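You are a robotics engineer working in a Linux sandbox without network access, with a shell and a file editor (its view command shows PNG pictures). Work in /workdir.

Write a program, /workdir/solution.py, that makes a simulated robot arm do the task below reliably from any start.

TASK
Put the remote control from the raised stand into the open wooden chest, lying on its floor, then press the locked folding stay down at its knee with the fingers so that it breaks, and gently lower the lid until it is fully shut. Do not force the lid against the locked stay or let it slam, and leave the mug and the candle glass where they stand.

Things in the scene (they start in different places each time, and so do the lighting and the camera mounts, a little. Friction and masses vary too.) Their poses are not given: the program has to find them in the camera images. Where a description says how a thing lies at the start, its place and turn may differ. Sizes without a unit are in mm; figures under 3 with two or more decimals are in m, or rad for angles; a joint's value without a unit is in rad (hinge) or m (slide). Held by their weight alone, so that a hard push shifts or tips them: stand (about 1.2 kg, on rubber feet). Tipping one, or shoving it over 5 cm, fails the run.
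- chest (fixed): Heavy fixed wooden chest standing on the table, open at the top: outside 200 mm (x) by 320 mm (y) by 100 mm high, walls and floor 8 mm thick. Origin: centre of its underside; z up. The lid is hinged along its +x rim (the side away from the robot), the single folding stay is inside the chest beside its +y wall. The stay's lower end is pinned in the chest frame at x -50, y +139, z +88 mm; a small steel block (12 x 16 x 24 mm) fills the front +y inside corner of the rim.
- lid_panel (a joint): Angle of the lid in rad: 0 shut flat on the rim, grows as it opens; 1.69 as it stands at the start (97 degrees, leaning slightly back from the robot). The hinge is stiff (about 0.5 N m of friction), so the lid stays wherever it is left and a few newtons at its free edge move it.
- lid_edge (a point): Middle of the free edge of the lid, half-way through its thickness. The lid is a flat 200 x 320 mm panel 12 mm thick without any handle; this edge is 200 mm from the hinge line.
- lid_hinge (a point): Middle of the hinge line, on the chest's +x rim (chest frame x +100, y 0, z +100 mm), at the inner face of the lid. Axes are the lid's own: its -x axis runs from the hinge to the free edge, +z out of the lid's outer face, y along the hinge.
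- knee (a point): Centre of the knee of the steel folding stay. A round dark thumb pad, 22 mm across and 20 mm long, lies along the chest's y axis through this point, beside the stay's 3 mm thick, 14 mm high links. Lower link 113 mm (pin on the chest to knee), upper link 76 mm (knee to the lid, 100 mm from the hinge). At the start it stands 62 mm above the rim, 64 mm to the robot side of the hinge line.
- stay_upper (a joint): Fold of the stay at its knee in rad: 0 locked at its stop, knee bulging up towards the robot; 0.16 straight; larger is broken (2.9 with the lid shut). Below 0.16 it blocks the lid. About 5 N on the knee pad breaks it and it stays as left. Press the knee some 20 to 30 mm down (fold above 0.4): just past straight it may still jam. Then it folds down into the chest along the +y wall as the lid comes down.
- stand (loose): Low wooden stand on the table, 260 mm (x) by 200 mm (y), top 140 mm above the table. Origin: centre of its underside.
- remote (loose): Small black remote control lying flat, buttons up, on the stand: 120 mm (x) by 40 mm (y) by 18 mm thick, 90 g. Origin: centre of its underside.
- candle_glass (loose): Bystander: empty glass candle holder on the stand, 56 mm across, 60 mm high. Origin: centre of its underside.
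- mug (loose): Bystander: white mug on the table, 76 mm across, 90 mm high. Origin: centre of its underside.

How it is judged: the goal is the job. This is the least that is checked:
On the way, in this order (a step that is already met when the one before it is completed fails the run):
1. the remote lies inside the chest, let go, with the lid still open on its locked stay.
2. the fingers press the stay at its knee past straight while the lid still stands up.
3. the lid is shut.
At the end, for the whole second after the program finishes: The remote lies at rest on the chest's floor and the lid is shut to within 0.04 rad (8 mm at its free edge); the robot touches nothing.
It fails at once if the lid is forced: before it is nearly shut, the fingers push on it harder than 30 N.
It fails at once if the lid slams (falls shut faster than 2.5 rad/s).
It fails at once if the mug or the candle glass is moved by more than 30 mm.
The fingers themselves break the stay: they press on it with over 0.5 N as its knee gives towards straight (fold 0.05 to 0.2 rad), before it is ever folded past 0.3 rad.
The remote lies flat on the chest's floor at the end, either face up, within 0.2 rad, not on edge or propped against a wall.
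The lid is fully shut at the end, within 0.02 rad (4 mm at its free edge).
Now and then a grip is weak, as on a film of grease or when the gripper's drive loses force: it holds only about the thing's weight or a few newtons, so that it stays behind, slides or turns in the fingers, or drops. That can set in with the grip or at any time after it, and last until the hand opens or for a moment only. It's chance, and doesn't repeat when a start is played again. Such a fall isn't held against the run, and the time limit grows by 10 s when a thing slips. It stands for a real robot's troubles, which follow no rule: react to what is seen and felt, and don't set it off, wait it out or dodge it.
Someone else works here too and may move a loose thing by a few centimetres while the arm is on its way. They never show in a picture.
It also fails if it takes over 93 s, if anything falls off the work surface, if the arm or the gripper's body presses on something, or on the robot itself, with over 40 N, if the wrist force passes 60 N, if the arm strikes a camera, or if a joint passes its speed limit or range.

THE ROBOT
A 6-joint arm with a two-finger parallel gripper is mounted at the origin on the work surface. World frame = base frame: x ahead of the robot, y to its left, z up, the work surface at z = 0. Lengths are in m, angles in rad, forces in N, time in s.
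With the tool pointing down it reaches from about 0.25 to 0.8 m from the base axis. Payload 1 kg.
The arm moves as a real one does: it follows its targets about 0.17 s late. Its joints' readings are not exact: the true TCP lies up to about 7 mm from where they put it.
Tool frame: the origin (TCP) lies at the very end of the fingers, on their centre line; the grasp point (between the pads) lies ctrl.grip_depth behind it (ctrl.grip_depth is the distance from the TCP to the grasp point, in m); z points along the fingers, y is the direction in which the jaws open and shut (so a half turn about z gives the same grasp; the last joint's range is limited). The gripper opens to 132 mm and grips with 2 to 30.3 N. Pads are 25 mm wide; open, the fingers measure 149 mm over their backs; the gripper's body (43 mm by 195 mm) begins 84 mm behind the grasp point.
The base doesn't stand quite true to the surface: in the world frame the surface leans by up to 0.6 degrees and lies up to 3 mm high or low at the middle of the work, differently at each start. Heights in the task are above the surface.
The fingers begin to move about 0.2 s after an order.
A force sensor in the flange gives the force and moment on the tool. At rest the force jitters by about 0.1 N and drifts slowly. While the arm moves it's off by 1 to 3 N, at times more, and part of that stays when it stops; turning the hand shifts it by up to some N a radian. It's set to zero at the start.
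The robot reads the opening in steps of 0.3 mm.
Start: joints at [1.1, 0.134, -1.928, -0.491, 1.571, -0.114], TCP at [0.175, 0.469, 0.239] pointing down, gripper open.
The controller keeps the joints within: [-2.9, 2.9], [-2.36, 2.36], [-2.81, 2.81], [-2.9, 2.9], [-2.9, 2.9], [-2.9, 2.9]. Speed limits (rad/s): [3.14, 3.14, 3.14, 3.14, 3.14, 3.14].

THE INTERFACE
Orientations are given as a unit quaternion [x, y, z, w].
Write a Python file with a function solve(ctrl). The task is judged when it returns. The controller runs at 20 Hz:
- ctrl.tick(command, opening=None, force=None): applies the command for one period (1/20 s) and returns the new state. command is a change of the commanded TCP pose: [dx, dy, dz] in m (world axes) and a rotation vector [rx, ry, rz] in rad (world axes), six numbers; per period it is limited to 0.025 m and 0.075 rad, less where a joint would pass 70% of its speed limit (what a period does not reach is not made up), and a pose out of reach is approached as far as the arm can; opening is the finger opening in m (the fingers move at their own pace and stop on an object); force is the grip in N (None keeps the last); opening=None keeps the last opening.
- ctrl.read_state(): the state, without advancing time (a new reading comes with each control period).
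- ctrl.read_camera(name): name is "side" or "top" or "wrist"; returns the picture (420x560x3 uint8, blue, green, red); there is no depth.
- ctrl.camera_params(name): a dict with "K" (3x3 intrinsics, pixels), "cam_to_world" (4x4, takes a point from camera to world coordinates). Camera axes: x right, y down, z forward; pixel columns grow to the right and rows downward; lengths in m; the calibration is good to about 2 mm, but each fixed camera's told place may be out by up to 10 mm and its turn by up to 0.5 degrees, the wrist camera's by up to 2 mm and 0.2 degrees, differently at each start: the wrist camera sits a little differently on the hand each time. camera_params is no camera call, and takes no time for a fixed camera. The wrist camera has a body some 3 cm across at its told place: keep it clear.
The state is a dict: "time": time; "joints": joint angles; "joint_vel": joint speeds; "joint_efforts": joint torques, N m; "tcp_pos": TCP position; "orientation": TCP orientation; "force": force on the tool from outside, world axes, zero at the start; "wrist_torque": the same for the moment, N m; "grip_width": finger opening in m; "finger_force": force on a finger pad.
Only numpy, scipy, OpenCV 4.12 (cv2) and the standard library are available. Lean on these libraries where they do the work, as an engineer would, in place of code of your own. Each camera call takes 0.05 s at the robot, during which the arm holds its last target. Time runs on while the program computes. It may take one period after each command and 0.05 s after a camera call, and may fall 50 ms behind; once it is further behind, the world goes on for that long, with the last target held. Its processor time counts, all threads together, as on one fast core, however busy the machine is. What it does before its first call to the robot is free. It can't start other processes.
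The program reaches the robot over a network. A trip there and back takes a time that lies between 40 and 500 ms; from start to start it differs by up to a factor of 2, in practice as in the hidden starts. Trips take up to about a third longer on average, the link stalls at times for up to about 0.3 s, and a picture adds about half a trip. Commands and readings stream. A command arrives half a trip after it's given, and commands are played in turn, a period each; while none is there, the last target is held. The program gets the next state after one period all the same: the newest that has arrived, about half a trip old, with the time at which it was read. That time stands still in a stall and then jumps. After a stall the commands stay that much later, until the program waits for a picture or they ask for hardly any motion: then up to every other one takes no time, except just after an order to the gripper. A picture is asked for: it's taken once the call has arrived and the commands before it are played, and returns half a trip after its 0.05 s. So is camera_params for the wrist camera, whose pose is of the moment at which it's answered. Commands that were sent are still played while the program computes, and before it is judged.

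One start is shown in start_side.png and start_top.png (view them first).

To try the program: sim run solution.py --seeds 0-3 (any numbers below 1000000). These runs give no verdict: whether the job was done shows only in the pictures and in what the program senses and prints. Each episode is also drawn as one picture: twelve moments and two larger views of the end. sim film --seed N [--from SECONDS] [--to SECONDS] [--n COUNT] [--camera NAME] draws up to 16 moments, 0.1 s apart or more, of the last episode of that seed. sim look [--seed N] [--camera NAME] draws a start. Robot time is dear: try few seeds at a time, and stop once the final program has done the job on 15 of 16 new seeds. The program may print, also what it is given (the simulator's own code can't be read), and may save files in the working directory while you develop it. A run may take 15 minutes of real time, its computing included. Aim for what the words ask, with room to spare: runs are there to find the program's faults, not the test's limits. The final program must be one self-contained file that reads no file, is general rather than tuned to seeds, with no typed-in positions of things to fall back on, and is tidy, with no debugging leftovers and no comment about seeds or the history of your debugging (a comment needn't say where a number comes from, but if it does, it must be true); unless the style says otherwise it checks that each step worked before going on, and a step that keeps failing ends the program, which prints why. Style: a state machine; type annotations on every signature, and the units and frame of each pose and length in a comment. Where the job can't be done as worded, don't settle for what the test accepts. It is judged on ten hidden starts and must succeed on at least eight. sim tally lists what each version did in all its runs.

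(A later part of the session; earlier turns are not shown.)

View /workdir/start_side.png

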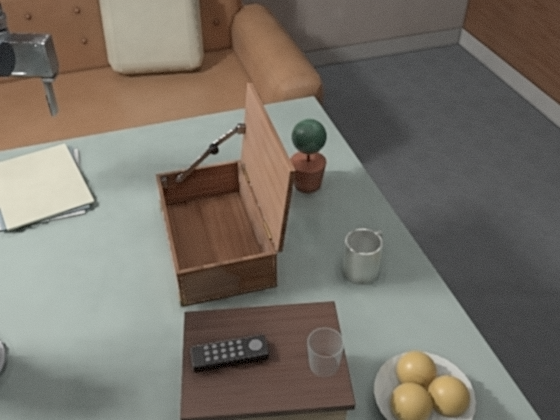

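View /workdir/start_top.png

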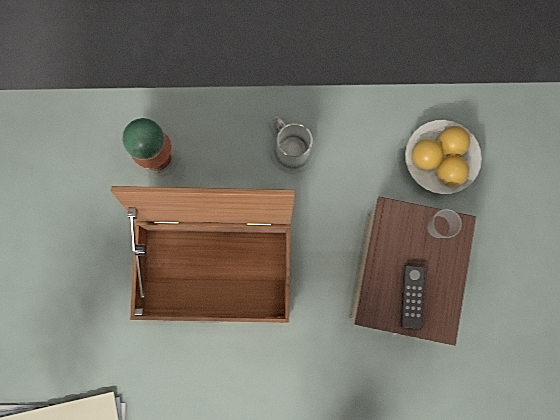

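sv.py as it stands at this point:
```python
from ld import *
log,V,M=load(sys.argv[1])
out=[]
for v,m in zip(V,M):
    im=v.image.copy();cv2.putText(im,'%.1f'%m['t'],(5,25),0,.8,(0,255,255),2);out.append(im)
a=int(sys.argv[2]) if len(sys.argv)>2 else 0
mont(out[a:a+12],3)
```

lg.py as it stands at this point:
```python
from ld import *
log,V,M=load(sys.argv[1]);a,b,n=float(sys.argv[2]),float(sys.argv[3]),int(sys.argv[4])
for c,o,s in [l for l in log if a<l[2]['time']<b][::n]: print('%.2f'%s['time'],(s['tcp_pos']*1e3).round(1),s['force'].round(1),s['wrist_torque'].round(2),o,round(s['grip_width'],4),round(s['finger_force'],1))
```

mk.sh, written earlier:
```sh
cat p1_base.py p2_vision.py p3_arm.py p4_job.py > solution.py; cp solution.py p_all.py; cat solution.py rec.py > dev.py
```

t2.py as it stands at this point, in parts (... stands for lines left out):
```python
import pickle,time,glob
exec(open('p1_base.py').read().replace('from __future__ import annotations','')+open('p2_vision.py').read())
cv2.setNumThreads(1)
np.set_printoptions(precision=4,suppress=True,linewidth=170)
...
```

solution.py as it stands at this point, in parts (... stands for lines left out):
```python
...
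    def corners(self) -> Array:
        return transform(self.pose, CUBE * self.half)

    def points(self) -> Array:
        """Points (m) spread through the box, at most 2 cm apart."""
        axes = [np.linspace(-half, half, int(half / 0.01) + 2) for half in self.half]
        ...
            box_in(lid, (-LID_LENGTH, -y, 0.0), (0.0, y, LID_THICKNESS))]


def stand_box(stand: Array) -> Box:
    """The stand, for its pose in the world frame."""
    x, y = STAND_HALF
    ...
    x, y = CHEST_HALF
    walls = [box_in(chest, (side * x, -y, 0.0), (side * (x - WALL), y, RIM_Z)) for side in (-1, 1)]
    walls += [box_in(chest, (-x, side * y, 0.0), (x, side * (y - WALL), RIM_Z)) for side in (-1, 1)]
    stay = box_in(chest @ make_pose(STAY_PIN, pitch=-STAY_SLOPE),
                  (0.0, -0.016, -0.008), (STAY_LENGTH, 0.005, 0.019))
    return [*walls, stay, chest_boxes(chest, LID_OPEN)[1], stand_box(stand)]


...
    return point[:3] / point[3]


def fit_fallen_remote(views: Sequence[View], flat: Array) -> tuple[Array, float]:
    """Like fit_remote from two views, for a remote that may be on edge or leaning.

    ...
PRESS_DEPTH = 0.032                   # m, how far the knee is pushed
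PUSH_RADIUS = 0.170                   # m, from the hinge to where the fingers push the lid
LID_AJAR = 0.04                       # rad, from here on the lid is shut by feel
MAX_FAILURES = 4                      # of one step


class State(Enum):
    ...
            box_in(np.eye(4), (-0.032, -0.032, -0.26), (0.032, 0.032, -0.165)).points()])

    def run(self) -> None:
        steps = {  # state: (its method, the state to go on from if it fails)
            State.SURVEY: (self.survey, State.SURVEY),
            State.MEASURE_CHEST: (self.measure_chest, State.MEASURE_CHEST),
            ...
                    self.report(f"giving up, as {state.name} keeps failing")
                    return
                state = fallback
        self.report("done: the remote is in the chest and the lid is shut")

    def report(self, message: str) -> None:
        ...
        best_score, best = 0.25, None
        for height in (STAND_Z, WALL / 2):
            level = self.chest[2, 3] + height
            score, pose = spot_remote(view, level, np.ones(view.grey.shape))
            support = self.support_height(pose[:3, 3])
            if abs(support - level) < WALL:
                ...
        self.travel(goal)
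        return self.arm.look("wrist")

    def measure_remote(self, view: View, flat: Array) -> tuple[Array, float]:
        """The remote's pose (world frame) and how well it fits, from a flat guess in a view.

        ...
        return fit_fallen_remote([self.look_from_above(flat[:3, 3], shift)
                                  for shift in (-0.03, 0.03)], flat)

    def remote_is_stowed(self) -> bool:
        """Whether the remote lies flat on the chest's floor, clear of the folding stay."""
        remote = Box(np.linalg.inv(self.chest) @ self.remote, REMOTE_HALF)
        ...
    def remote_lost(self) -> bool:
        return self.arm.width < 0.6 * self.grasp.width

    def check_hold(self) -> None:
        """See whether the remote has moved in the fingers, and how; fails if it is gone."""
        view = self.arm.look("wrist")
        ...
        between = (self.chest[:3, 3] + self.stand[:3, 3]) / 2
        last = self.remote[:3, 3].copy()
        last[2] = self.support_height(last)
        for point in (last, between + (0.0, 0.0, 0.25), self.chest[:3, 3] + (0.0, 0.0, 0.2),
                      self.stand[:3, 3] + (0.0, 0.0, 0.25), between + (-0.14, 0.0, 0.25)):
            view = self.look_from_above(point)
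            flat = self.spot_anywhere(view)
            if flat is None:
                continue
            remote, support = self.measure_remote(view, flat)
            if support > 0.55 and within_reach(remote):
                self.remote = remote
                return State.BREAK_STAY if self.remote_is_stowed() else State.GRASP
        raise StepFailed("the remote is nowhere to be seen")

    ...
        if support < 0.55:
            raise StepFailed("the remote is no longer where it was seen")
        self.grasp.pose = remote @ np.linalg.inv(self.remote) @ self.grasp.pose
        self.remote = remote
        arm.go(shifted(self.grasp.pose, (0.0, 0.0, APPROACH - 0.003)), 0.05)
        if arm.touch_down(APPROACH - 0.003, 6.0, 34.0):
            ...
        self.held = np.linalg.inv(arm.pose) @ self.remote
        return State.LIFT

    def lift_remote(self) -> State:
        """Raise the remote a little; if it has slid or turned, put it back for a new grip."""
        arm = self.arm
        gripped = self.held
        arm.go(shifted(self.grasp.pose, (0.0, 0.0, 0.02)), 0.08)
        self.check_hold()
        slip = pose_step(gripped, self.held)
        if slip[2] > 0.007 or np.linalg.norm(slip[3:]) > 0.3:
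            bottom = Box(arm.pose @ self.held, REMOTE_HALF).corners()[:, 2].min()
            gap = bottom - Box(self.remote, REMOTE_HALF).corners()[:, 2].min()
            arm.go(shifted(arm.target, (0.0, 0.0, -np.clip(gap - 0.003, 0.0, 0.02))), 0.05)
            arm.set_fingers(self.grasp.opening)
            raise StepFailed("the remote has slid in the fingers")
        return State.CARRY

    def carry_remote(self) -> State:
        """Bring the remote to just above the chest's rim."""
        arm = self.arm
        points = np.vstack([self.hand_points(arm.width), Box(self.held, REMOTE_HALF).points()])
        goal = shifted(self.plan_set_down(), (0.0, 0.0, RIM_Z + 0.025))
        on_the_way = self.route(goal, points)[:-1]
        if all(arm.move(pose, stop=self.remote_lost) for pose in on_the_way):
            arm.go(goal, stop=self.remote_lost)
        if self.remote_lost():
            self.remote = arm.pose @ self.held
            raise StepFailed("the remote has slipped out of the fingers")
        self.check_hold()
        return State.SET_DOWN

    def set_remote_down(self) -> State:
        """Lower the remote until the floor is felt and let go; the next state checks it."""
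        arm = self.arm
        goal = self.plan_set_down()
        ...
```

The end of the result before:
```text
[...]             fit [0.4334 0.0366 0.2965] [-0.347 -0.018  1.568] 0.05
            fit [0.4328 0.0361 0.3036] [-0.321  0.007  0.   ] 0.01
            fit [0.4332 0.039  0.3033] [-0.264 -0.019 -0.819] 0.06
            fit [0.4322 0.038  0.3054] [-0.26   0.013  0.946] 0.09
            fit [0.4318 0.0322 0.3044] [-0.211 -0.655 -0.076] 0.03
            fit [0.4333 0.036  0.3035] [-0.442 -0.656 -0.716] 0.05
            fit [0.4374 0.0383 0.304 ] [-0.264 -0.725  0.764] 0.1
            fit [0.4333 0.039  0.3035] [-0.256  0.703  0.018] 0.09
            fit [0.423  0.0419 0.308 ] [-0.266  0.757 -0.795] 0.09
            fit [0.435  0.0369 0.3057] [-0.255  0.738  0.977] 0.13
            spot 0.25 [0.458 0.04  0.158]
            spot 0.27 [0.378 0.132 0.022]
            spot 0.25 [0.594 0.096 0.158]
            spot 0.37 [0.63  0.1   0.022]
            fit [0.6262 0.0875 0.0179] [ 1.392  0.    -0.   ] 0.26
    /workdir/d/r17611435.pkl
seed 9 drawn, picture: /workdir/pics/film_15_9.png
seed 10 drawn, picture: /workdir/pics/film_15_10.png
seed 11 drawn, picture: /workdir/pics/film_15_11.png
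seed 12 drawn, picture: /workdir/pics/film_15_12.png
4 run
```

```bash
cd /workdir; python3 sv.py d/r17624350.pkl 9; cp m1.png m2.png;  python3 sv.py d/r17611435.pkl 5; python3 lg.py d/r17624350.pkl 11.8 14 2
```

View /workdir/m2.png

View /workdir/m1.png

```text
11.83 [549.3 127.3 152.4] [-4.9 -2.2 -0. ] [0.04 0.04 0.11] 0.08399999999999999 0.084 0.0
11.93 [549.2 127.3 151.6] [-5.2 -3.  -0.5] [0.05 0.04 0.11] 0.0 0.084 0.0
12.03 [549.2 127.3 151.5] [-4.9 -3.  -0.3] [0.04 0.04 0.11] 0.0 0.084 0.0
12.12 [549.2 127.3 151.5] [-5.  -2.5 -0.6] [0.04 0.03 0.11] 0.0 0.084 0.0
12.12 [549.2 127.3 151.5] [-5.  -2.5 -0.6] [0.04 0.03 0.11] 0.0 0.084 0.0
12.32 [549.3 127.3 151.5] [-4.9 -3.  -0.5] [0.04 0.04 0.11] 0.0 0.0578 0.0
12.43 [549.3 127.4 151.5] [-5.  -2.7 -0.1] [0.01 0.03 0.11] 0.0 0.0398 22.0
12.53 [549.3 127.4 151.5] [-5.2 -2.8  0. ] [0.03 0.05 0.11] 0.0 0.0398 22.0
12.63 [549.3 127.4 151.6] [-4.9 -3.  -0.2] [0.04 0.04 0.13] 0.0 0.0401 3.9
12.73 [549.3 127.4 151.5] [-4.8 -3.  -0.2] [0.06 0.02 0.12] 0.0 0.0401 1.6
12.83 [549.3 127.4 151.5] [-5.  -3.1 -0.3] [0.05 0.02 0.13] 0.0 0.0401 1.5
12.93 [549.3 127.4 151.5] [-4.8 -2.9 -0.1] [0.05 0.02 0.13] 0.0 0.0401 1.5
13.03 [548.5 127.3 150.9] [-4.6 -2.3 -0.8] [0.06 0.01 0.11] 0.0 0.0401 1.5
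13.13 [546.4 126.9 152.6] [-5.6 -2.7 -0.8] [0.07 0.05 0.11] 0.0 0.0401 1.5
13.23 [547.4 127.1 160.8] [-5.3 -3.8 -0.6] [0.01 0.04 0.1 ] 0.0 0.0398 1.5
13.32 [548.9 127.3 167.8] [-5.  -2.6  0.3] [0.04 0.03 0.11] 0.0 0.0112 0.0
13.43 [549.2 127.4 170.6] [-5.7 -2.2 -0.5] [0.03 0.03 0.12] 0.0 0.001 0.0
13.53 [548.9 127.3 170.7] [-5.1 -2.3 -0.8] [0.03 0.05 0.11] 0.0 0.0003 0.0
13.87 [549.1 127.4 171.3] [-5.  -2.4 -0.9] [0.03 0.04 0.12] 0.084 0.0003 0.0
13.97 [549.2 127.4 171.4] [-5.  -2.3 -1. ] [0.04 0.03 0.1 ] 0.084 0.0003 0.0
```

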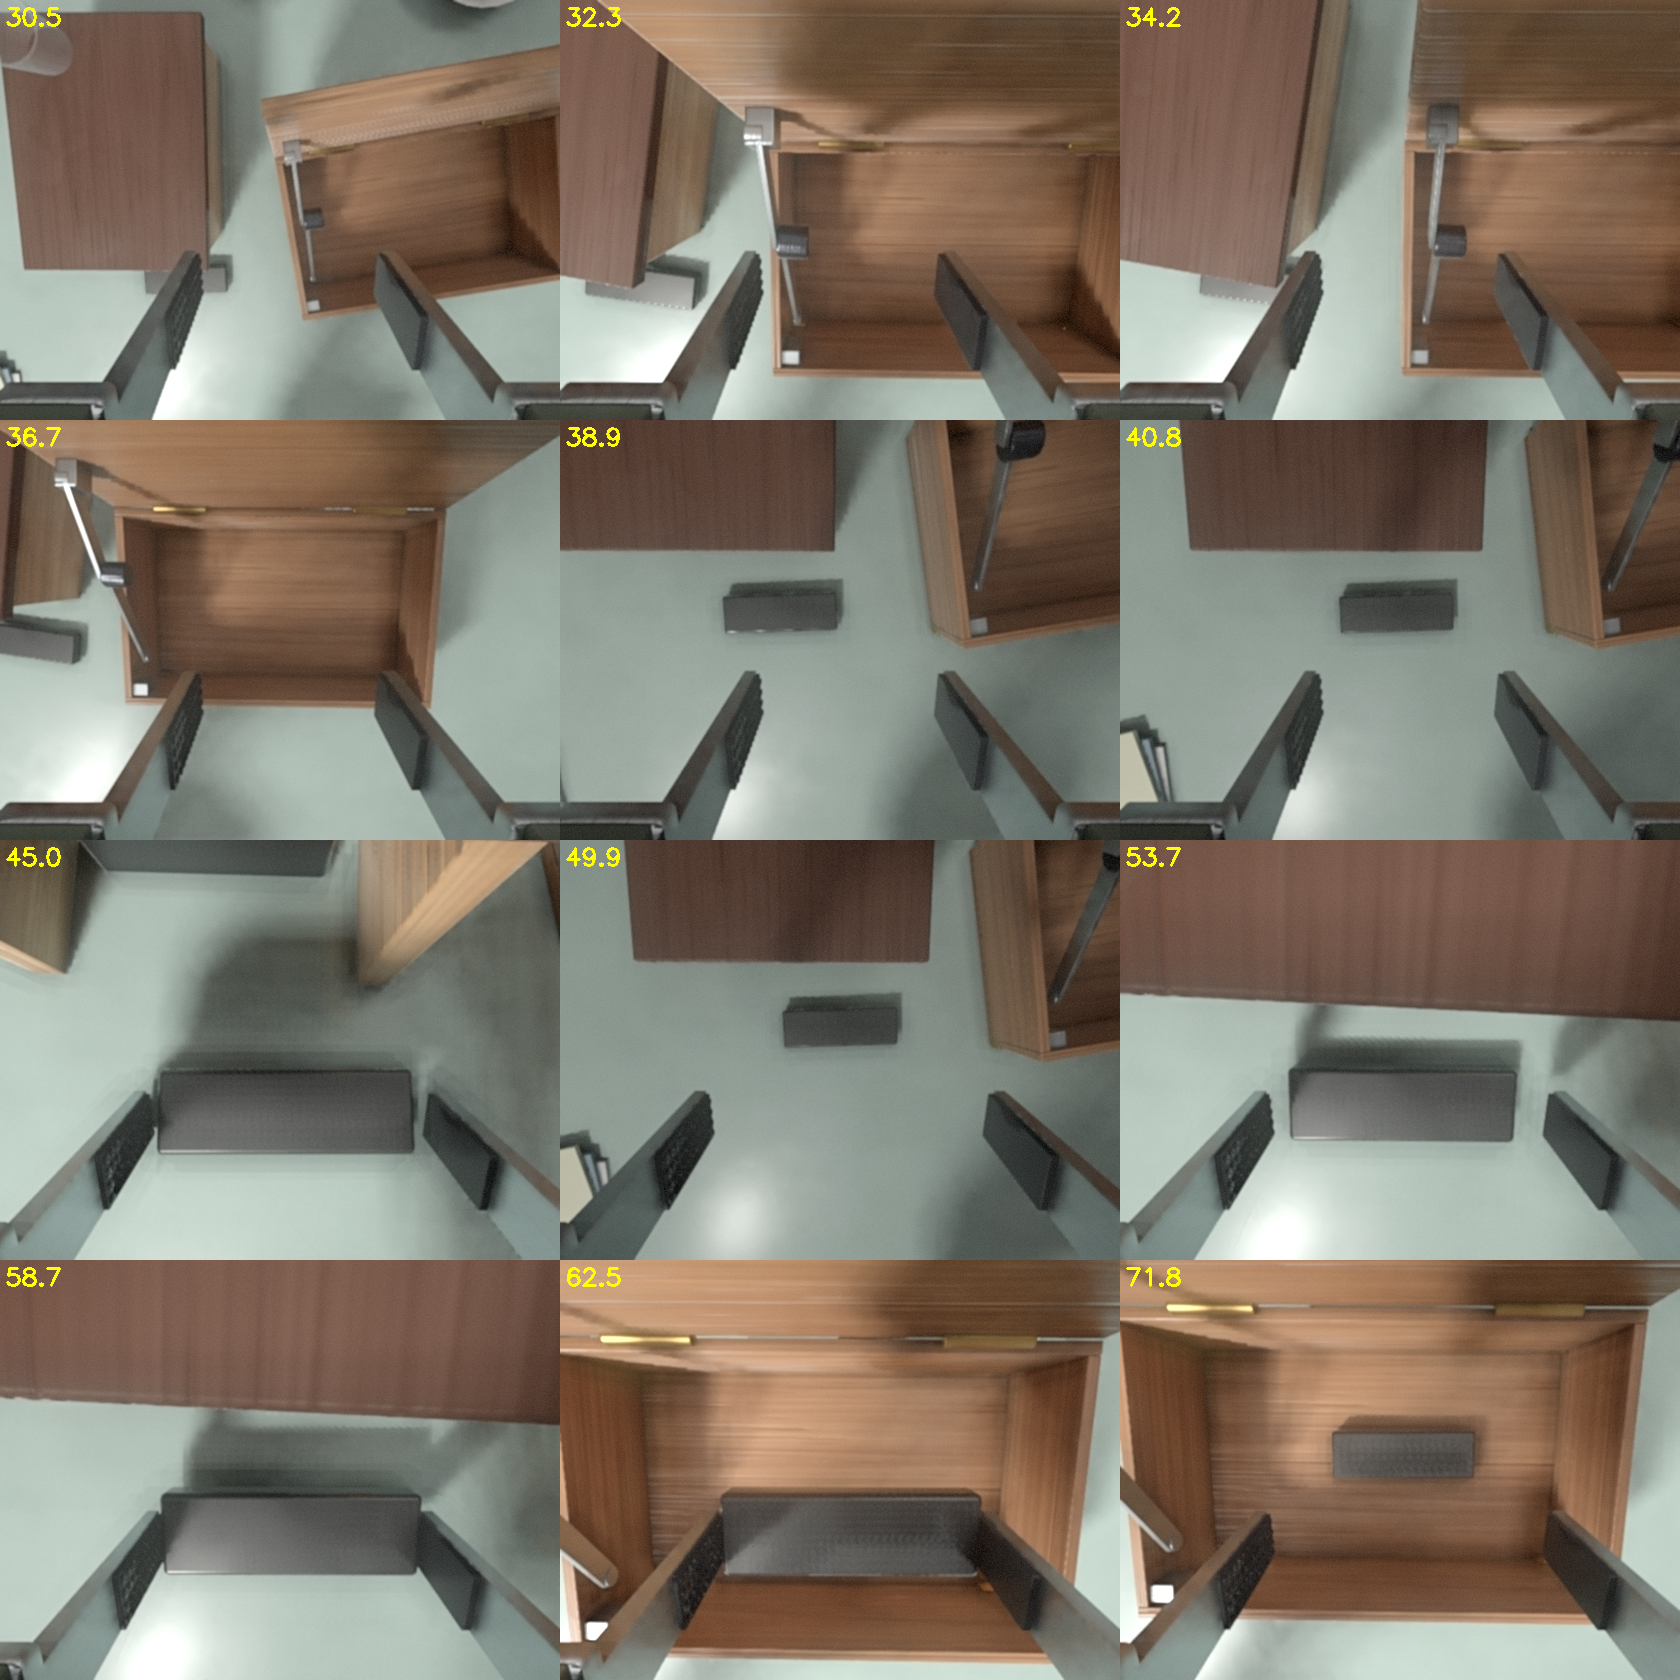

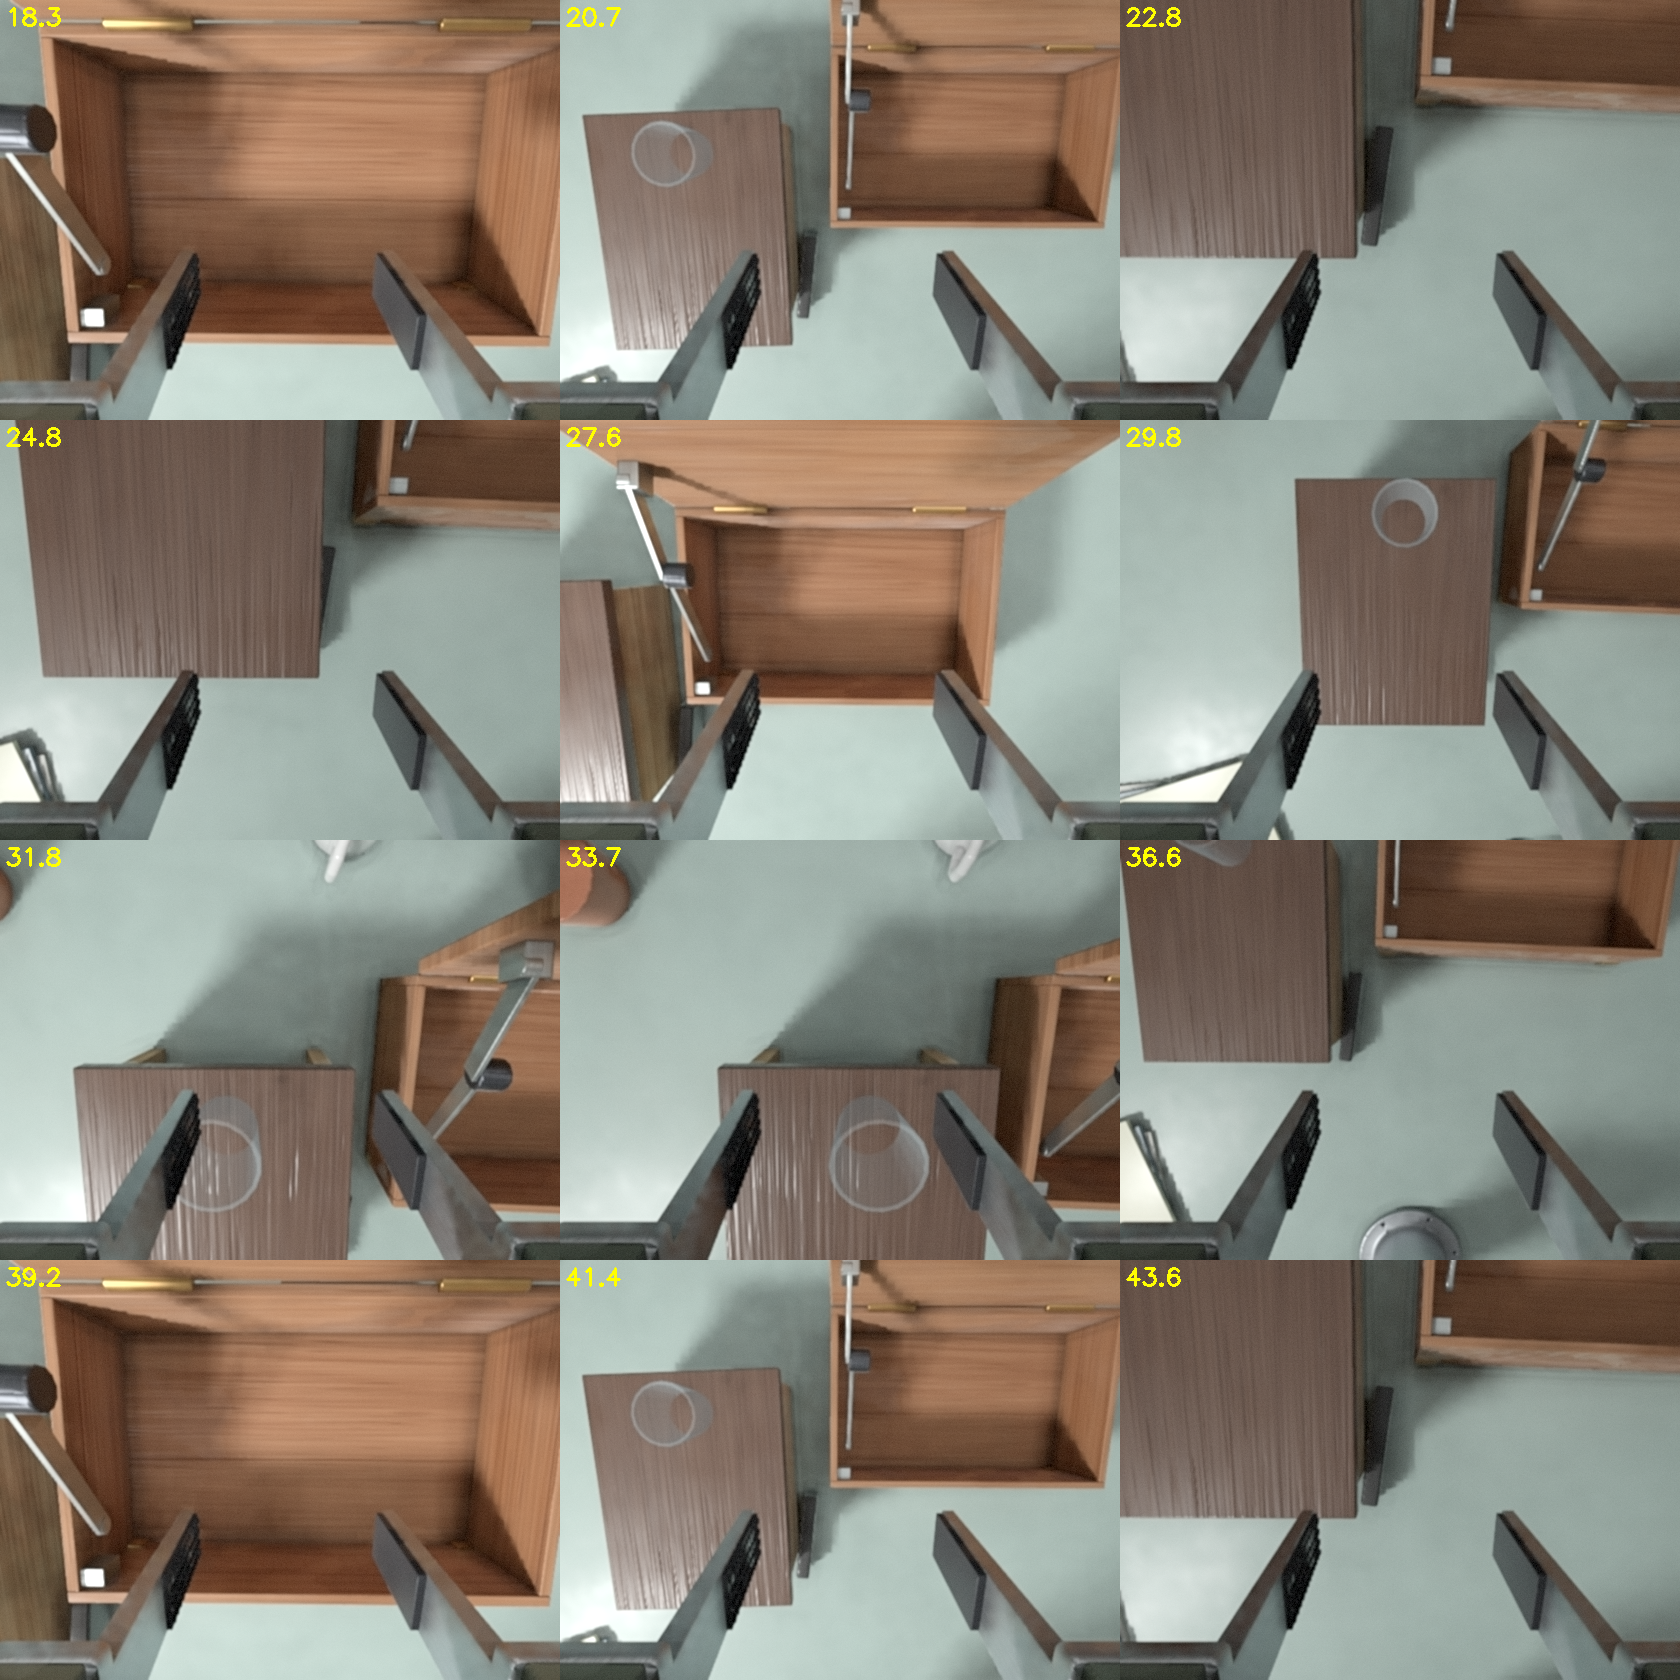

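```bash
cd /workdir; python3 - <<'E'
def rep(s,a,b):
    assert s.count(a)==1,(s.count(a),a); return s.replace(a,b)
def between(s,a,b,new):
    i=s.index(a); j=s.index(b,i) if b else len(s); return s[:i]+new+s[j:]
s=open('p1_base.py').read()
s=rep(s,'''    stay = box_in(chest @ make_pose(STAY_PIN, pitch=-STAY_SLOPE),
                  (0.0, -0.016, -0.008), (STAY_LENGTH, 0.005, 0.019))
    return [*walls, stay, ''','''    return [*walls, stay_box(chest), ''')
s=rep(s,"def stand_box(",'''def stay_box(chest: Array) -> Box:
    """The locked stay with its knee pad, for a chest pose in the world frame."""
    return box_in(chest @ make_pose(STAY_PIN, pitch=-STAY_SLOPE),
                  (0.0, -0.016, -0.008), (STAY_LENGTH, 0.005, 0.019))


def stand_box(''')
s=rep(s,"    def points(self)",'''    def bottom(self) -> float:
        """Height (m) of the lowest corner."""
        return float(self.corners()[:, 2].min())

    def points(self)''')
open('p1_base.py','w').write(s)

s=open('p2_vision.py').read()
s=between(s,"def fit_fallen_remote",None,'''def fit_fallen_remote(views: Sequence[View], flat: Array, floor: float) -> tuple[Array, float]:
    """Like fit_remote from two views, for a remote that may be on edge or leaning.

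    The guess (world frame) is where it would be if it lay flat; no part of it can be
    under the floor (m, world frame).
    """
    centre = triangulate_blob(views, flat[:3, 3])
    leans = [(0.0, np.pi / 2), *itertools.product((0.0, -0.7, 0.7), (0.0, -0.8, 0.8))]
    best = flat, 0.0
    for guess in [flat, *(make_pose(centre, yaw_of(flat), *lean) for lean in leans)]:
        pose, support = fit_remote(views, guess, (0.01, 0.006, 0.006, 0.15, 0.15, 0.1), (16, 7, 3))
        sunk = floor - Box(pose, REMOTE_HALF).bottom()
        if support > best[1] + 0.02 and sunk < 0.016:
            best = shifted(pose, (0.0, 0.0, max(sunk - 0.003, 0.0))), support
        if best[1] > 0.93:
            break
    return best


''')
open('p2_vision.py','w').write(s)

s=open('p4_job.py').read()
s=s.replace("MAX_FAILURES = 4                      # of one step\n","")
s=between(s,"        steps = {  # state","        self.report(\"done",'''        steps = {  # state: its method, the state that follows a failure, the failures allowed
            State.SURVEY: (self.survey, State.SURVEY, 3),
            State.MEASURE_CHEST: (self.measure_chest, State.MEASURE_CHEST, 3),
            State.FIND_REMOTE: (self.find_remote, State.FIND_REMOTE, 1),
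            State.GRASP: (self.grasp_remote, State.FIND_REMOTE, 3),
            State.LIFT: (self.lift_remote, State.FIND_REMOTE, 3),
            State.CARRY: (self.carry_remote, State.FIND_REMOTE, 3),
            State.SET_DOWN: (self.set_remote_down, State.FIND_REMOTE, 2),
            State.CHECK_REMOTE: (self.check_remote, State.GRASP, 2),
            State.BREAK_STAY: (self.break_stay, State.BREAK_STAY, 2),
            State.LOWER_LID: (self.lower_lid, State.CHECK_LID, 2),
            State.SEAT_LID: (self.seat_lid, State.CHECK_LID, 2),
            State.CHECK_LID: (self.check_lid, State.LOWER_LID, 2),
        }
        state = State.SURVEY
        while state is not State.DONE:
            step, fallback, allowed = steps[state]
            self.report(state.name)
            try:
                state = step()
            except StepFailed as failure:
                self.report(f"{state.name} failed: {failure}")
                self.failures[state] += 1
                if self.failures[state] > allowed:
                    self.report(f"giving up, as {state.name} keeps failing")
                    return
                state = fallback
''').replace("            State.CHECK_REMOTE: (self.check_remote, State.GRASP, 2),\n","")
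s=rep(s,"np.ones(view.grey.shape))","1 - view.mask([stay_box(self.chest)], 2))")
s=between(s,"    def measure_remote","    def remote_is_stowed",'''    def locate_remote(self, point: Array) -> Array | None:
        """The remote's pose (world frame) if it is seen from above a point (m, world frame)."""
        for _ in range(2):
            view = self.look_from_above(point)
            flat = self.spot_anywhere(view)
            if flat is None:
                return None
            remote, support = fit_remote([view], flat, (0.01, 0.01, 0.0004, 0.005, 0.005, 0.1),
                                         (14, 6, 3))
            above = Box(shifted(remote, (0.0, 0.0, 0.03)), REMOTE_HALF).points()
            if support > 0.8 and self.clearance(above, [np.eye(4)]) > 0.008:
                return remote
            centred = np.linalg.norm(flat[:2, 3] - point[:2]) < 0.03
            point = flat[:3, 3]
            if centred:
                break
        # It may be on edge or lean against something: add a view from its more open side.
        sight_line = point + np.outer(np.linspace(0.04, 0.2, 9), (0.0, 0.0, 1.0))
        shift = max((-0.05, 0.05), key=lambda y: self.clearance(
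            sight_line, [make_pose((0.0, y / 3, 0.0))]))
        remote, support = fit_fallen_remote([view, self.look_from_above(point, shift)], flat,
                                            self.support_height(point))
        return remote if support > 0.55 else None

''')
s=between(s,"            view = self.look_from_above(point)\n            flat = self.spot_anywhere(view)\n            if flat is None:\n                continue","                self.remote = remote\n                return State.BREAK",'''            remote = self.locate_remote(point)
            if remote is not None and within_reach(remote):
''')
s=rep(s,'''self.chest[:3, 3] + (0.0, 0.0, 0.2),
                      self.stand[:3, 3] + (0.0, 0.0, 0.25), between + (-0.14, 0.0, 0.25)):''','''between + (-0.15, 0.0, 0.25),
                      self.chest[:3, 3] + (0.0, 0.0, 0.2), self.stand[:3, 3] + (0.0, 0.0, 0.25)):''')
s=between(s,"    def lift_remote","    def set_remote_down",'''    def lift_remote(self) -> State:
        """Raise the remote a little; if the grip is poor, put it back for a new one."""
        gripped, lying = self.held, self.remote
        self.arm.go(shifted(self.grasp.pose, (0.0, 0.0, 0.02)), 0.08)
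        self.check_hold()
        slip = pose_step(gripped, self.held)
        if slip[2] > 0.007 or np.linalg.norm(slip[3:]) > 0.3 or self.grip_weak():
            gap = (Box(self.arm.pose @ self.held, REMOTE_HALF).bottom()
                   - Box(lying, REMOTE_HALF).bottom())
            self.arm.go(shifted(self.arm.target, (0.0, 0.0, -np.clip(gap - 0.003, 0.0, 0.02))), 0.05)
            self.arm.set_fingers(self.grasp.opening)
            raise StepFailed("the grip on the remote is poor")
        return State.CARRY

    def carry_remote(self) -> State:
        """Bring the remote to just above the chest's rim."""
        arm = self.arm
        points = np.vstack([self.hand_points(arm.width), Box(self.held, REMOTE_HALF).points()])
        goal = shifted(self.plan_set_down(), (0.0, 0.0, RIM_Z + 0.025))
        for pose in self.route(goal, points)[:-1]:
            if not arm.move(pose, stop=self.remote_lost):
                break
        else:
            arm.go(goal, stop=self.remote_lost)
        if self.remote_lost():
            self.remote = arm.pose @ self.held
            raise StepFailed("the remote has slipped out of the fingers")
        self.check_hold()
        return State.SET_DOWN

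''')
s=rep(s,"    def check_hold",'''    def grip_weak(self) -> bool:
        return self.arm.state["finger_force"] < 0.3 * GRIP_FORCE

    def check_hold''')
open('p4_job.py','w').write(s)
E
sh mk.sh; sed -n '/^# -* the job/,$p' solution.py; awk 'length>100' solution.py
```

```text
# ---------------------------------------------------------------- the job
CHEST_VIEW = hand_pose((-0.04, 0.0, 0.35), 0.55)  # tool pose, chest frame: shows all the chest
HIGH_Z = 0.34                         # m, world frame: fingertips pass over the open lid
CARRY_Z = 0.225                       # m, world frame: fingertips pass over the candle glass
REACH = (0.28, 0.70)                  # m, from the base axis: where the remote can be picked up
HAND_TILT = 0.15                      # rad, leans the wrist camera away from the lid
GRIP_HEIGHT = 0.0055                  # m, fingertips above the remote's lower side
APPROACH = 0.022                      # m, height above a grasp for the last look
PRESS_TILT = 0.5                      # rad, the fingers point across the stay
PRESS_DEPTH = 0.032                   # m, how far the knee is pushed
PUSH_RADIUS = 0.170                   # m, from the hinge to where the fingers push the lid
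LID_AJAR = 0.04                       # rad, from here on the lid is shut by feel


class State(Enum):
    SURVEY = auto()
    MEASURE_CHEST = auto()
    FIND_REMOTE = auto()
    GRASP = auto()
    LIFT = auto()
    CARRY = auto()
    SET_DOWN = auto()
    BREAK_STAY = auto()
    LOWER_LID = auto()
    SEAT_LID = auto()
    CHECK_LID = auto()
    DONE = auto()


@dataclass
class Grasp:
    pose: Array     # of the tool, world frame
    width: float    # m, of the remote between the pads
    opening: float  # m, of the fingers on the way in


def within_reach(remote: Array) -> bool:
    """Whether the arm can work over a pose of the remote (world frame)."""
    return bool(REACH[0] < np.hypot(*remote[:2, 3]) < REACH[1] and -0.01 < remote[2, 3] < CARRY_Z)


class Job:
    """The state machine: one method for each state, which returns the next state."""

    def __init__(self, ctrl: Any) -> None:
        self.arm = Arm(ctrl)
        self.chest = np.eye(4)      # pose, world frame
        self.stand = np.eye(4)      # pose, world frame
        self.remote = np.eye(4)     # pose as last known, world frame
        self.held = np.eye(4)       # pose of the remote, tool frame
        self.grasp = Grasp(np.eye(4), 0.0, 0.0)
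        self.locked_angle = LID_OPEN  # rad, the lid's angle as seen on its locked stay
        self.lid_angle = LID_OPEN     # rad, as last seen
        self.failures = dict.fromkeys(State, 0)
        # The camera and the wrist, as points (m) in the tool frame.
        self.hand_extras = np.vstack([
            Box(self.arm.mount, np.full(3, 0.018)).points(),
            box_in(np.eye(4), (-0.032, -0.032, -0.26), (0.032, 0.032, -0.165)).points()])

    def run(self) -> None:
        steps = {  # state: its method, the state that follows a failure, the failures allowed
            State.SURVEY: (self.survey, State.SURVEY, 3),
            State.MEASURE_CHEST: (self.measure_chest, State.MEASURE_CHEST, 3),
            State.FIND_REMOTE: (self.find_remote, State.FIND_REMOTE, 1),
            State.GRASP: (self.grasp_remote, State.FIND_REMOTE, 3),
            State.LIFT: (self.lift_remote, State.FIND_REMOTE, 3),
            State.CARRY: (self.carry_remote, State.FIND_REMOTE, 3),
            State.SET_DOWN: (self.set_remote_down, State.FIND_REMOTE, 2),
            State.BREAK_STAY: (self.break_stay, State.BREAK_STAY, 2),
            State.LOWER_LID: (self.lower_lid, State.CHECK_LID, 2),
            State.SEAT_LID: (self.seat_lid, State.CHECK_LID, 2),
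            State.CHECK_LID: (self.check_lid, State.LOWER_LID, 2),
        }
        state = State.SURVEY
        while state is not State.DONE:
            step, fallback, allowed = steps[state]
            self.report(state.name)
            try:
                state = step()
            except StepFailed as failure:
                self.report(f"{state.name} failed: {failure}")
                self.failures[state] += 1
                if self.failures[state] > allowed:
                    self.report(f"giving up, as {state.name} keeps failing")
                    return
                state = fallback
        self.report("done: the remote is in the chest and the lid is shut")

    def report(self, message: str) -> None:
        print(f"{self.arm.state['time']:5.1f} s  {message}")

    # ------------------------------------------------------------ planning
    def hand_points(self, opening: float) -> Array:
        """Points (m, tool frame) all over the hand, at a finger opening (m)."""
        return np.vstack([self.hand_extras,
                          *(box.points() for box in hand_boxes(np.eye(4), opening))])

    def clearance(self, points: Array, poses: Sequence[Array]) -> float:
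        """Least distance (m) to the chest and stand of tool-frame points at tool poses."""
        world = np.vstack([transform(pose, points) for pose in poses])
        return min(float(box.distance(world).min()) for box in obstacles(self.chest, self.stand))

    def route(self, goal: Array, points: Array) -> list[Array]:
        """Tool poses that lead up, across and down to a goal pose (world frame).

        The way across is as low as leaves room for the given points (m, tool frame).
        """
        def pulled_back(pose: Array) -> Array:
            """The pose, kept to the robot's side of the chest's middle."""
            excess = transform(np.linalg.inv(self.chest), pose[:3, 3])[0] + 0.01
            return shifted(pose, -max(excess, 0.0) * self.chest[:3, 0])

        start = self.arm.target
        room = min(0.02, self.clearance(points, [start, goal]) - 0.002)
        for height, detour in ((CARRY_Z, False), (CARRY_Z, True), (CARRY_Z + 0.04, True),
                               (HIGH_Z, False)):
            up, over = (shifted(pose, (0.0, 0.0, max(0.0, height - pose[2, 3])))
                        for pose in (start, goal))
            across = [up, pulled_back(up), pulled_back(over), over] if detour else [up, over]
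            way = [pose for a, b in itertools.pairwise(across) for pose in poses_between(a, b)]
            if self.clearance(points, way) > room:
                break
        poses = [start, *across, goal]
        return [b for a, b in itertools.pairwise(poses) if not np.allclose(a, b)] or [goal]

    def travel(self, goal: Array) -> None:
        """Take the empty hand to a tool pose (world frame), around the things."""
        points = self.hand_points(max(self.arm.width, self.arm.opening))
        for pose in self.route(goal, points)[:-1]:
            self.arm.move(pose)
        self.arm.go(goal)

    def plan_grasp(self) -> Grasp:
        """The plainest grasp on the remote that leaves the hand room on its way down."""
        centre, axes = self.remote[:3, 3], self.remote[:3, :3]
        across = 1 if abs(axes[2, 1]) < 0.75 else 2
        radial = np.arctan2(centre[1], centre[0])
        # Half the remote's extent (m) straight up through its centre.
        half_height = np.min(REMOTE_HALF / np.maximum(np.abs(axes[2]), 1e-6))
        sink = min(half_height - GRIP_HEIGHT, 0.008)
        options = []
        for (axis, slack, along, cost), tilt, flip in itertools.product(
                ((across, 0.044, 0.0, 0.0), (across, 0.018, 0.0, 1.0),
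                 (across, 0.018, 0.03, 2.0), (across, 0.018, -0.03, 2.0), (0, 0.012, 0.0, 4.0)),
                (HAND_TILT, 0.0, 0.4, -0.2), (0.0, np.pi)):
            yaw = np.arctan2(axes[1, axis], axes[0, axis]) - np.pi / 2 + flip
            turn = abs((yaw - radial + np.pi) % (2 * np.pi) - np.pi)
            if turn < 2.2 and abs(axes[2, axis]) < 0.75:
                corner_drop = FINGER_HALF_WIDTH * max(abs(tilt) - HAND_TILT, 0.0)
                place = centre + along * axes[:, 0] + (0.0, 0.0, corner_drop - sink)
                width = 2 * REMOTE_HALF[axis]
                options.append((cost + 2 * abs(tilt - HAND_TILT) + turn / 2,
                                Grasp(hand_pose(place, tilt, yaw), width, width + slack)))
        best_room, best = 0.002, None
        for _, grasp in sorted(options, key=lambda option: option[0]):
            points = self.hand_points(grasp.opening)
            way = [shifted(grasp.pose, (0.0, 0.0, z)) for z in (0.0, 0.03, 0.07, 0.12, 0.18)]
            # The fingertips are left out, as they are meant to come close to the support.
            room = self.clearance(points[points[:, 2] < -0.01], way)
            if room > 0.010:
                return grasp
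            if room > best_room + 0.001:
                best_room, best = room, grasp
        if best is None:
            raise StepFailed("the remote lies where the hand has no room")
        return best

    def plan_set_down(self) -> Array:
        """Tool pose (world frame) at which the held remote touches the chest's floor."""
        remote = Box(self.held, REMOTE_HALF)
        points = np.vstack([self.hand_points(self.grasp.width + 0.01), remote.points()])
        # A remote held by its faces is leant over, so that it falls flat when let go.
        roll = -0.55 if abs(self.held[1, 2]) > 0.7 else 0.0
        level = HAND_TILT  # the hand's tilt that brings the remote's length level
        if abs(self.held[1, 0]) < 0.7:
            level = np.clip(np.arctan(self.held[2, 0] / self.held[0, 0]), 0.0, 0.4)
        options = []
        for tilt, x in itertools.product((level, 0.25), (0.0, -0.012, 0.012)):
            tool = make_pose((0.0, 0.0, 0.0), roll=-roll) @ hand_pose((0.0, 0.0, 0.0), tilt)
            corners = transform(tool, remote.corners())
            middle = corners.mean(axis=0)
            bottom = min(corners[:, 2].min(), -0.003)
            y = 0.03 if roll else -0.015
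            tool = self.chest @ shifted(tool, (x - middle[0], y - middle[1], WALL - bottom))
            room = self.clearance(points, [shifted(tool, (0.0, 0.0, z)) for z in (0.0, 0.05, 0.1)])
            options.append((min(room, 0.018), tool))
        return max(options, key=lambda option: option[0])[1]

    def push_pose(self, lid_angle: float) -> Array:
        """Tool pose (world frame) with the fingertips on the lid's back at an angle (rad)."""
        touch = transform(make_pose(HINGE, pitch=lid_angle), (-PUSH_RADIUS, 0.0, LID_THICKNESS))
        # Pointing the fingers outwards behind the raised lid keeps the elbow bent.
        tilt = np.interp(lid_angle, (0.7, 1.6), (0.0, 0.25))
        return self.chest @ hand_pose(touch, tilt) @ make_pose((FINGER_HALF_WIDTH, 0.0, 0.0))

    # ------------------------------------------------------------ seeing
    def support_height(self, point: Array) -> float:
        """Height (m, world frame) of the surface under a point (m, world frame)."""
        if is_over(self.stand, STAND_HALF, point):
            return self.chest[2, 3] + STAND_Z
        return self.chest[2, 3] + (WALL if is_over(self.chest, CHEST_HALF, point) else 0.0)

    def spot_anywhere(self, view: View) -> Array | None:
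        """Rough pose (world frame) of the remote, taken to lie flat on what is under it."""
        best_score, best = 0.25, None
        for height in (STAND_Z, WALL / 2):
            level = self.chest[2, 3] + height
            score, pose = spot_remote(view, level, 1 - view.mask([stay_box(self.chest)], 2))
            support = self.support_height(pose[:3, 3])
            if abs(support - level) < WALL:
                pose[2, 3] = support + REMOTE_HALF[2]
            else:
                score *= 0.7
            if score > best_score and within_reach(pose):
                best_score, best = score, pose
            if best_score > 0.7:
                break
        return best

    def look_from_above(self, point: Array, shift: float = 0.0) -> View:
        """A wrist picture of a point (m, world frame), from a shift (m) to its left."""
        inside = is_over(self.chest, CHEST_HALF, point)
        height = max(point[2] + 0.09, 0.16 if inside else CARRY_Z)
        goal = hand_pose((*point[:2], height), HAND_TILT,
                         yaw_of(self.chest if inside else self.stand))
        goal = goal @ make_pose((-0.02, -shift, 0.0))
        points = self.hand_points(self.arm.opening)
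        while goal[2, 3] < HIGH_Z and self.clearance(points, [goal]) < 0.02:
            goal = shifted(goal, (0.0, 0.0, 0.02))
        self.travel(goal)
        return self.arm.look("wrist")

    def locate_remote(self, point: Array) -> Array | None:
        """The remote's pose (world frame) if it is seen from above a point (m, world frame)."""
        for _ in range(2):
            view = self.look_from_above(point)
            flat = self.spot_anywhere(view)
            if flat is None:
                return None
            remote, support = fit_remote([view], flat, (0.01, 0.01, 0.0004, 0.005, 0.005, 0.1),
                                         (14, 6, 3))
            above = Box(shifted(remote, (0.0, 0.0, 0.03)), REMOTE_HALF).points()
            if support > 0.8 and self.clearance(above, [np.eye(4)]) > 0.008:
                return remote
            centred = np.linalg.norm(flat[:2, 3] - point[:2]) < 0.03
            point = flat[:3, 3]
            if centred:
                break
        # It may be on edge or lean against something: add a view from its more open side.
        sight_line = point + np.outer(np.linspace(0.04, 0.2, 9), (0.0, 0.0, 1.0))
        shift = max((-0.05, 0.05), key=lambda y: self.clearance(
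            sight_line, [make_pose((0.0, y / 3, 0.0))]))
        remote, support = fit_fallen_remote([view, self.look_from_above(point, shift)], flat,
                                            self.support_height(point))
        return remote if support > 0.55 else None

    def remote_is_stowed(self) -> bool:
        """Whether the remote lies flat on the chest's floor, clear of the folding stay."""
        remote = Box(np.linalg.inv(self.chest) @ self.remote, REMOTE_HALF)
        corners = remote.corners()
        return bool(is_over(self.chest, CHEST_HALF, self.remote[:3, 3])
                    and abs(remote.pose[2, 2]) > np.cos(0.15) and remote.pose[2, 3] < 0.032
                    and corners[:, 1].max() < KNEE[1] - 0.015)

    def measure_lid(self, guess: float) -> None:
        """Look at the whole chest and fit the lid's angle, starting from a guess (rad)."""
        self.arm.opening = FULL_OPENING
        self.arm.go(self.chest @ CHEST_VIEW)
        _, angle, support = fit_chest(self.arm.look("wrist"), self.chest, guess,
                                      (2e-4, 2e-4, 2e-4, 1e-3, 0.2), (20, 8, 3))
        if support < 0.5:
            raise StepFailed("the lid cannot be made out")
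        self.lid_angle = angle
        self.report(f"the lid stands at {angle:.3f} rad")

    def remote_lost(self) -> bool:
        return self.arm.width < 0.6 * self.grasp.width

    def grip_weak(self) -> bool:
        return self.arm.state["finger_force"] < 0.3 * GRIP_FORCE

    def check_hold(self) -> None:
        """See whether the remote has moved in the fingers, and how; fails if it is gone."""
        view = self.arm.look("wrist")
        tool = self.arm.pose
        self.remote = tool @ self.held
        if self.remote_lost():
            raise StepFailed("the remote has slipped out of the fingers")
        pose, support = fit_remote([view], self.remote, (0.002, 0.002, 0.001, 0.005, 0.005, 0.02),
                                   (10, 3))
        if support < 0.7 and self.grasp.width < 2 * REMOTE_HALF[0]:
            for pitch in (0.0, -0.4, 0.4, -0.9, 0.9):
                guess = tool @ make_pose((0.0, 0.0, 0.0), pitch=pitch) @ self.held
                turned, fit = fit_remote([view], guess, (0.01, 0.002, 0.003, 0.01, 0.1, 0.02),
                                         (24, 8, 3))
                if fit > max(support + 0.1, 0.5):
                    pose, support = turned, fit
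        if support > 0.5:
            self.held = np.linalg.inv(tool) @ pose

    # ------------------------------------------------------------ the states
    def survey(self) -> State:
        """Find the chest, the stand and the remote roughly, from the camera overhead."""
        view = self.arm.look("top")
        self.chest = find_chest(view)
        self.stand = find_stand(view, self.chest)
        score, self.remote = spot_remote(view, STAND_Z, view.mask([stand_box(self.stand)]))
        if score < 0.3:
            self.remote = self.stand @ make_pose((0.0, 0.0, STAND_Z))
        return State.MEASURE_CHEST

    def measure_chest(self) -> State:
        """Measure the chest with the wrist camera, which shares the arm's own errors."""
        self.travel(self.chest @ CHEST_VIEW)
        chest, angle, support = fit_chest(self.arm.look("wrist"), self.chest, LID_OPEN,
                                          (0.015, 0.015, 0.006, 0.03, 0.003), (28, 10, 4, 3))
        if support < 0.55:
            self.chest = shifted(self.chest, (chest[:3, 3] - self.chest[:3, 3]) * (0.5, 0.5, 0.0))
            raise StepFailed("the chest's outline does not fit the wrist picture")
        correction = chest @ np.linalg.inv(self.chest)
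        self.stand, self.remote = correction @ self.stand, correction @ self.remote
        self.chest, self.locked_angle = chest, angle
        return State.FIND_REMOTE

    def find_remote(self) -> State:
        """Look for the remote where it was last, then wherever it may have fallen."""
        self.arm.opening = max(self.arm.width, 0.084)
        between = (self.chest[:3, 3] + self.stand[:3, 3]) / 2
        last = self.remote[:3, 3].copy()
        last[2] = self.support_height(last)
        for point in (last, between + (0.0, 0.0, 0.25), between + (-0.15, 0.0, 0.25),
                      self.chest[:3, 3] + (0.0, 0.0, 0.2), self.stand[:3, 3] + (0.0, 0.0, 0.25)):
            remote = self.locate_remote(point)
            if remote is not None and within_reach(remote):
                self.remote = remote
                return State.BREAK_STAY if self.remote_is_stowed() else State.GRASP
        raise StepFailed("the remote is nowhere to be seen")

    def grasp_remote(self) -> State:
        """Come down on the remote, look once more in case it was moved, and grip it."""
        arm = self.arm
        self.grasp = self.plan_grasp()
        arm.opening = self.grasp.opening
        hover = shifted(self.grasp.pose, (0.0, 0.0, APPROACH))
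        for pose in self.route(hover, self.hand_points(arm.width))[:-1]:
            arm.move(pose)
        if not arm.go(hover, 0.1, arm.force_guard(14.0)):
            arm.give_way()
            raise StepFailed("the hand met something on the way down")
        remote, support = fit_remote([arm.look("wrist")], self.remote,
                                     (0.005, 0.003, 0.0003, 0.005, 0.005, 0.05), (14, 6, 3))
        if support < 0.55:
            raise StepFailed("the remote is no longer where it was seen")
        self.grasp.pose = remote @ np.linalg.inv(self.remote) @ self.grasp.pose
        self.remote = remote
        arm.go(shifted(self.grasp.pose, (0.0, 0.0, APPROACH - 0.003)), 0.05)
        if arm.touch_down(APPROACH - 0.003, 6.0, 34.0):
            arm.give_way()
            if arm.pose[2, 3] > self.grasp.pose[2, 3] + 0.007:
                raise StepFailed("the fingers met something on the way down")
        arm.set_fingers(0.0)
        if abs(arm.width - self.grasp.width) > 0.006:
            width = arm.width
            arm.set_fingers(self.grasp.opening)
            raise StepFailed(f"the fingers closed to {width * 1000:.0f} mm")
        self.held = np.linalg.inv(arm.pose) @ self.remote
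        return State.LIFT

    def lift_remote(self) -> State:
        """Raise the remote a little; if the grip is poor, put it back for a new one."""
        gripped, lying = self.held, self.remote
        self.arm.go(shifted(self.grasp.pose, (0.0, 0.0, 0.02)), 0.08)
        self.check_hold()
        slip = pose_step(gripped, self.held)
        if slip[2] > 0.007 or np.linalg.norm(slip[3:]) > 0.3 or self.grip_weak():
            gap = (Box(self.arm.pose @ self.held, REMOTE_HALF).bottom()
                   - Box(lying, REMOTE_HALF).bottom())
            self.arm.go(shifted(self.arm.target, (0.0, 0.0, -np.clip(gap - 0.003, 0.0, 0.02))), 0.05)
            self.arm.set_fingers(self.grasp.opening)
            raise StepFailed("the grip on the remote is poor")
        return State.CARRY

    def carry_remote(self) -> State:
        """Bring the remote to just above the chest's rim."""
        arm = self.arm
        points = np.vstack([self.hand_points(arm.width), Box(self.held, REMOTE_HALF).points()])
        goal = shifted(self.plan_set_down(), (0.0, 0.0, RIM_Z + 0.025))
        for pose in self.route(goal, points)[:-1]:
            if not arm.move(pose, stop=self.remote_lost):
                break
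        else:
            arm.go(goal, stop=self.remote_lost)
        if self.remote_lost():
            self.remote = arm.pose @ self.held
            raise StepFailed("the remote has slipped out of the fingers")
        self.check_hold()
        return State.SET_DOWN

    def set_remote_down(self) -> State:
        """Lower the remote until the floor is felt and let go; the next state checks it."""
        arm = self.arm
        goal = self.plan_set_down()
        self.remote = goal @ self.held
        arm.move(shifted(goal, (0.0, 0.0, arm.target[2, 3] - goal[2, 3])))
        guard = arm.force_guard(9.0)
        if (arm.move(shifted(goal, (0.0, 0.0, 0.025)), 0.12, guard)
                and arm.move(shifted(goal, (0.0, 0.0, 0.004)), 0.03, guard) and arm.settle(guard)):
            if not self.remote_lost():
                arm.touch_down(0.009, 2.5, 17.0)
        else:
            arm.give_way()
        arm.set_fingers(min(self.grasp.width + 0.044, FULL_OPENING))
        return State.FIND_REMOTE

    def break_stay(self) -> State:
        """Press the knee pad with the shut fingertips; a folded stay draws the lid forward."""
        arm = self.arm

        def pressing(depth: float) -> Array:
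            """Tool pose (world frame) with the fingertips a depth (m) past the pad's surface."""
            knee = self.chest @ hand_pose(np.subtract(KNEE, (0.0, 0.002, 0.0)), PRESS_TILT)
            return knee @ make_pose((0.0, 0.0, depth - PAD_RADIUS))

        arm.opening = 0.0
        self.travel(pressing(-0.06))
        arm.go(pressing(-0.012), 0.1)
        depth = PRESS_DEPTH + 0.004 * self.failures[State.BREAK_STAY]
        guard = arm.force_guard(18.0)
        if arm.move(pressing(depth), 0.018, guard):
            arm.settle(guard)
        arm.move(pressing(-0.08), 0.15)
        self.measure_lid(self.locked_angle - 0.05)
        if self.lid_angle > self.locked_angle - 0.025:
            raise StepFailed("the stay has not folded")
        return State.LOWER_LID

    def lower_lid(self) -> State:
        """Hook the shut fingers behind the lid and lead it down along its arc."""
        arm = self.arm
        arm.opening = 0.0
        # Angles (rad) between which the arc is run: slowly onto the lid, and slowly at the end.
        angles = np.maximum(self.lid_angle + np.array([0.14, -0.06, -0.06, -np.pi]), LID_AJAR)
        angles[2] = min(angles[1], 0.4)
        times = np.cumsum([0.0, *(-np.diff(angles) / (0.15, 0.38, 0.2))])

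        def arc(share: float) -> Array:
            return self.push_pose(float(np.interp(share * times[-1], times, angles)))

        arm.go(shifted(arc(0.0), (0.0, 0.0, 0.07)))
        guard = arm.force_guard(14.0)
        if arm.go(arc(0.0), 0.12, guard) and arm.follow(arc, times[-1], guard) and arm.settle(guard):
            return State.SEAT_LID
        tip = transform(np.linalg.inv(self.chest), arm.pose[:3, 3]) - HINGE
        self.lid_angle = float(np.arctan2(tip[2], -tip[0])) - 0.1
        arm.move(self.push_pose(self.lid_angle + 0.15))
        arm.move(shifted(arm.target, (0.0, 0.0, HIGH_Z - arm.target[2, 3])))
        raise StepFailed("the lid resists")

    def seat_lid(self) -> State:
        """Press the lid lightly onto the rim, where it must come to a firm stop."""
        arm = self.arm
        stopped = arm.touch_down(0.015, 6.0, 16.0)
        gap = arm.pose[2, 3] - self.push_pose(0.0)[2, 3]
        self.lid_angle = 0.0
        arm.move(shifted(arm.target, (0.0, 0.0, 0.05)))
        if not stopped:
            raise StepFailed("the lid was not felt to meet the rim")
        self.report(f"the lid stops {gap * 1000:+.1f} mm from the rim as it was seen")
        return State.CHECK_LID

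    def check_lid(self) -> State:
        """Stand back and see whether the lid is shut."""
        self.measure_lid(self.lid_angle)
        if self.lid_angle > 0.02:
            raise StepFailed("the lid is not shut")
        return State.DONE


def solve(ctrl: Any) -> None:
    cv2.setNumThreads(1)
    Job(ctrl).run()
            self.arm.go(shifted(self.arm.target, (0.0, 0.0, -np.clip(gap - 0.003, 0.0, 0.02))), 0.05)
        if arm.go(arc(0.0), 0.12, guard) and arm.follow(arc, times[-1], guard) and arm.settle(guard):
```

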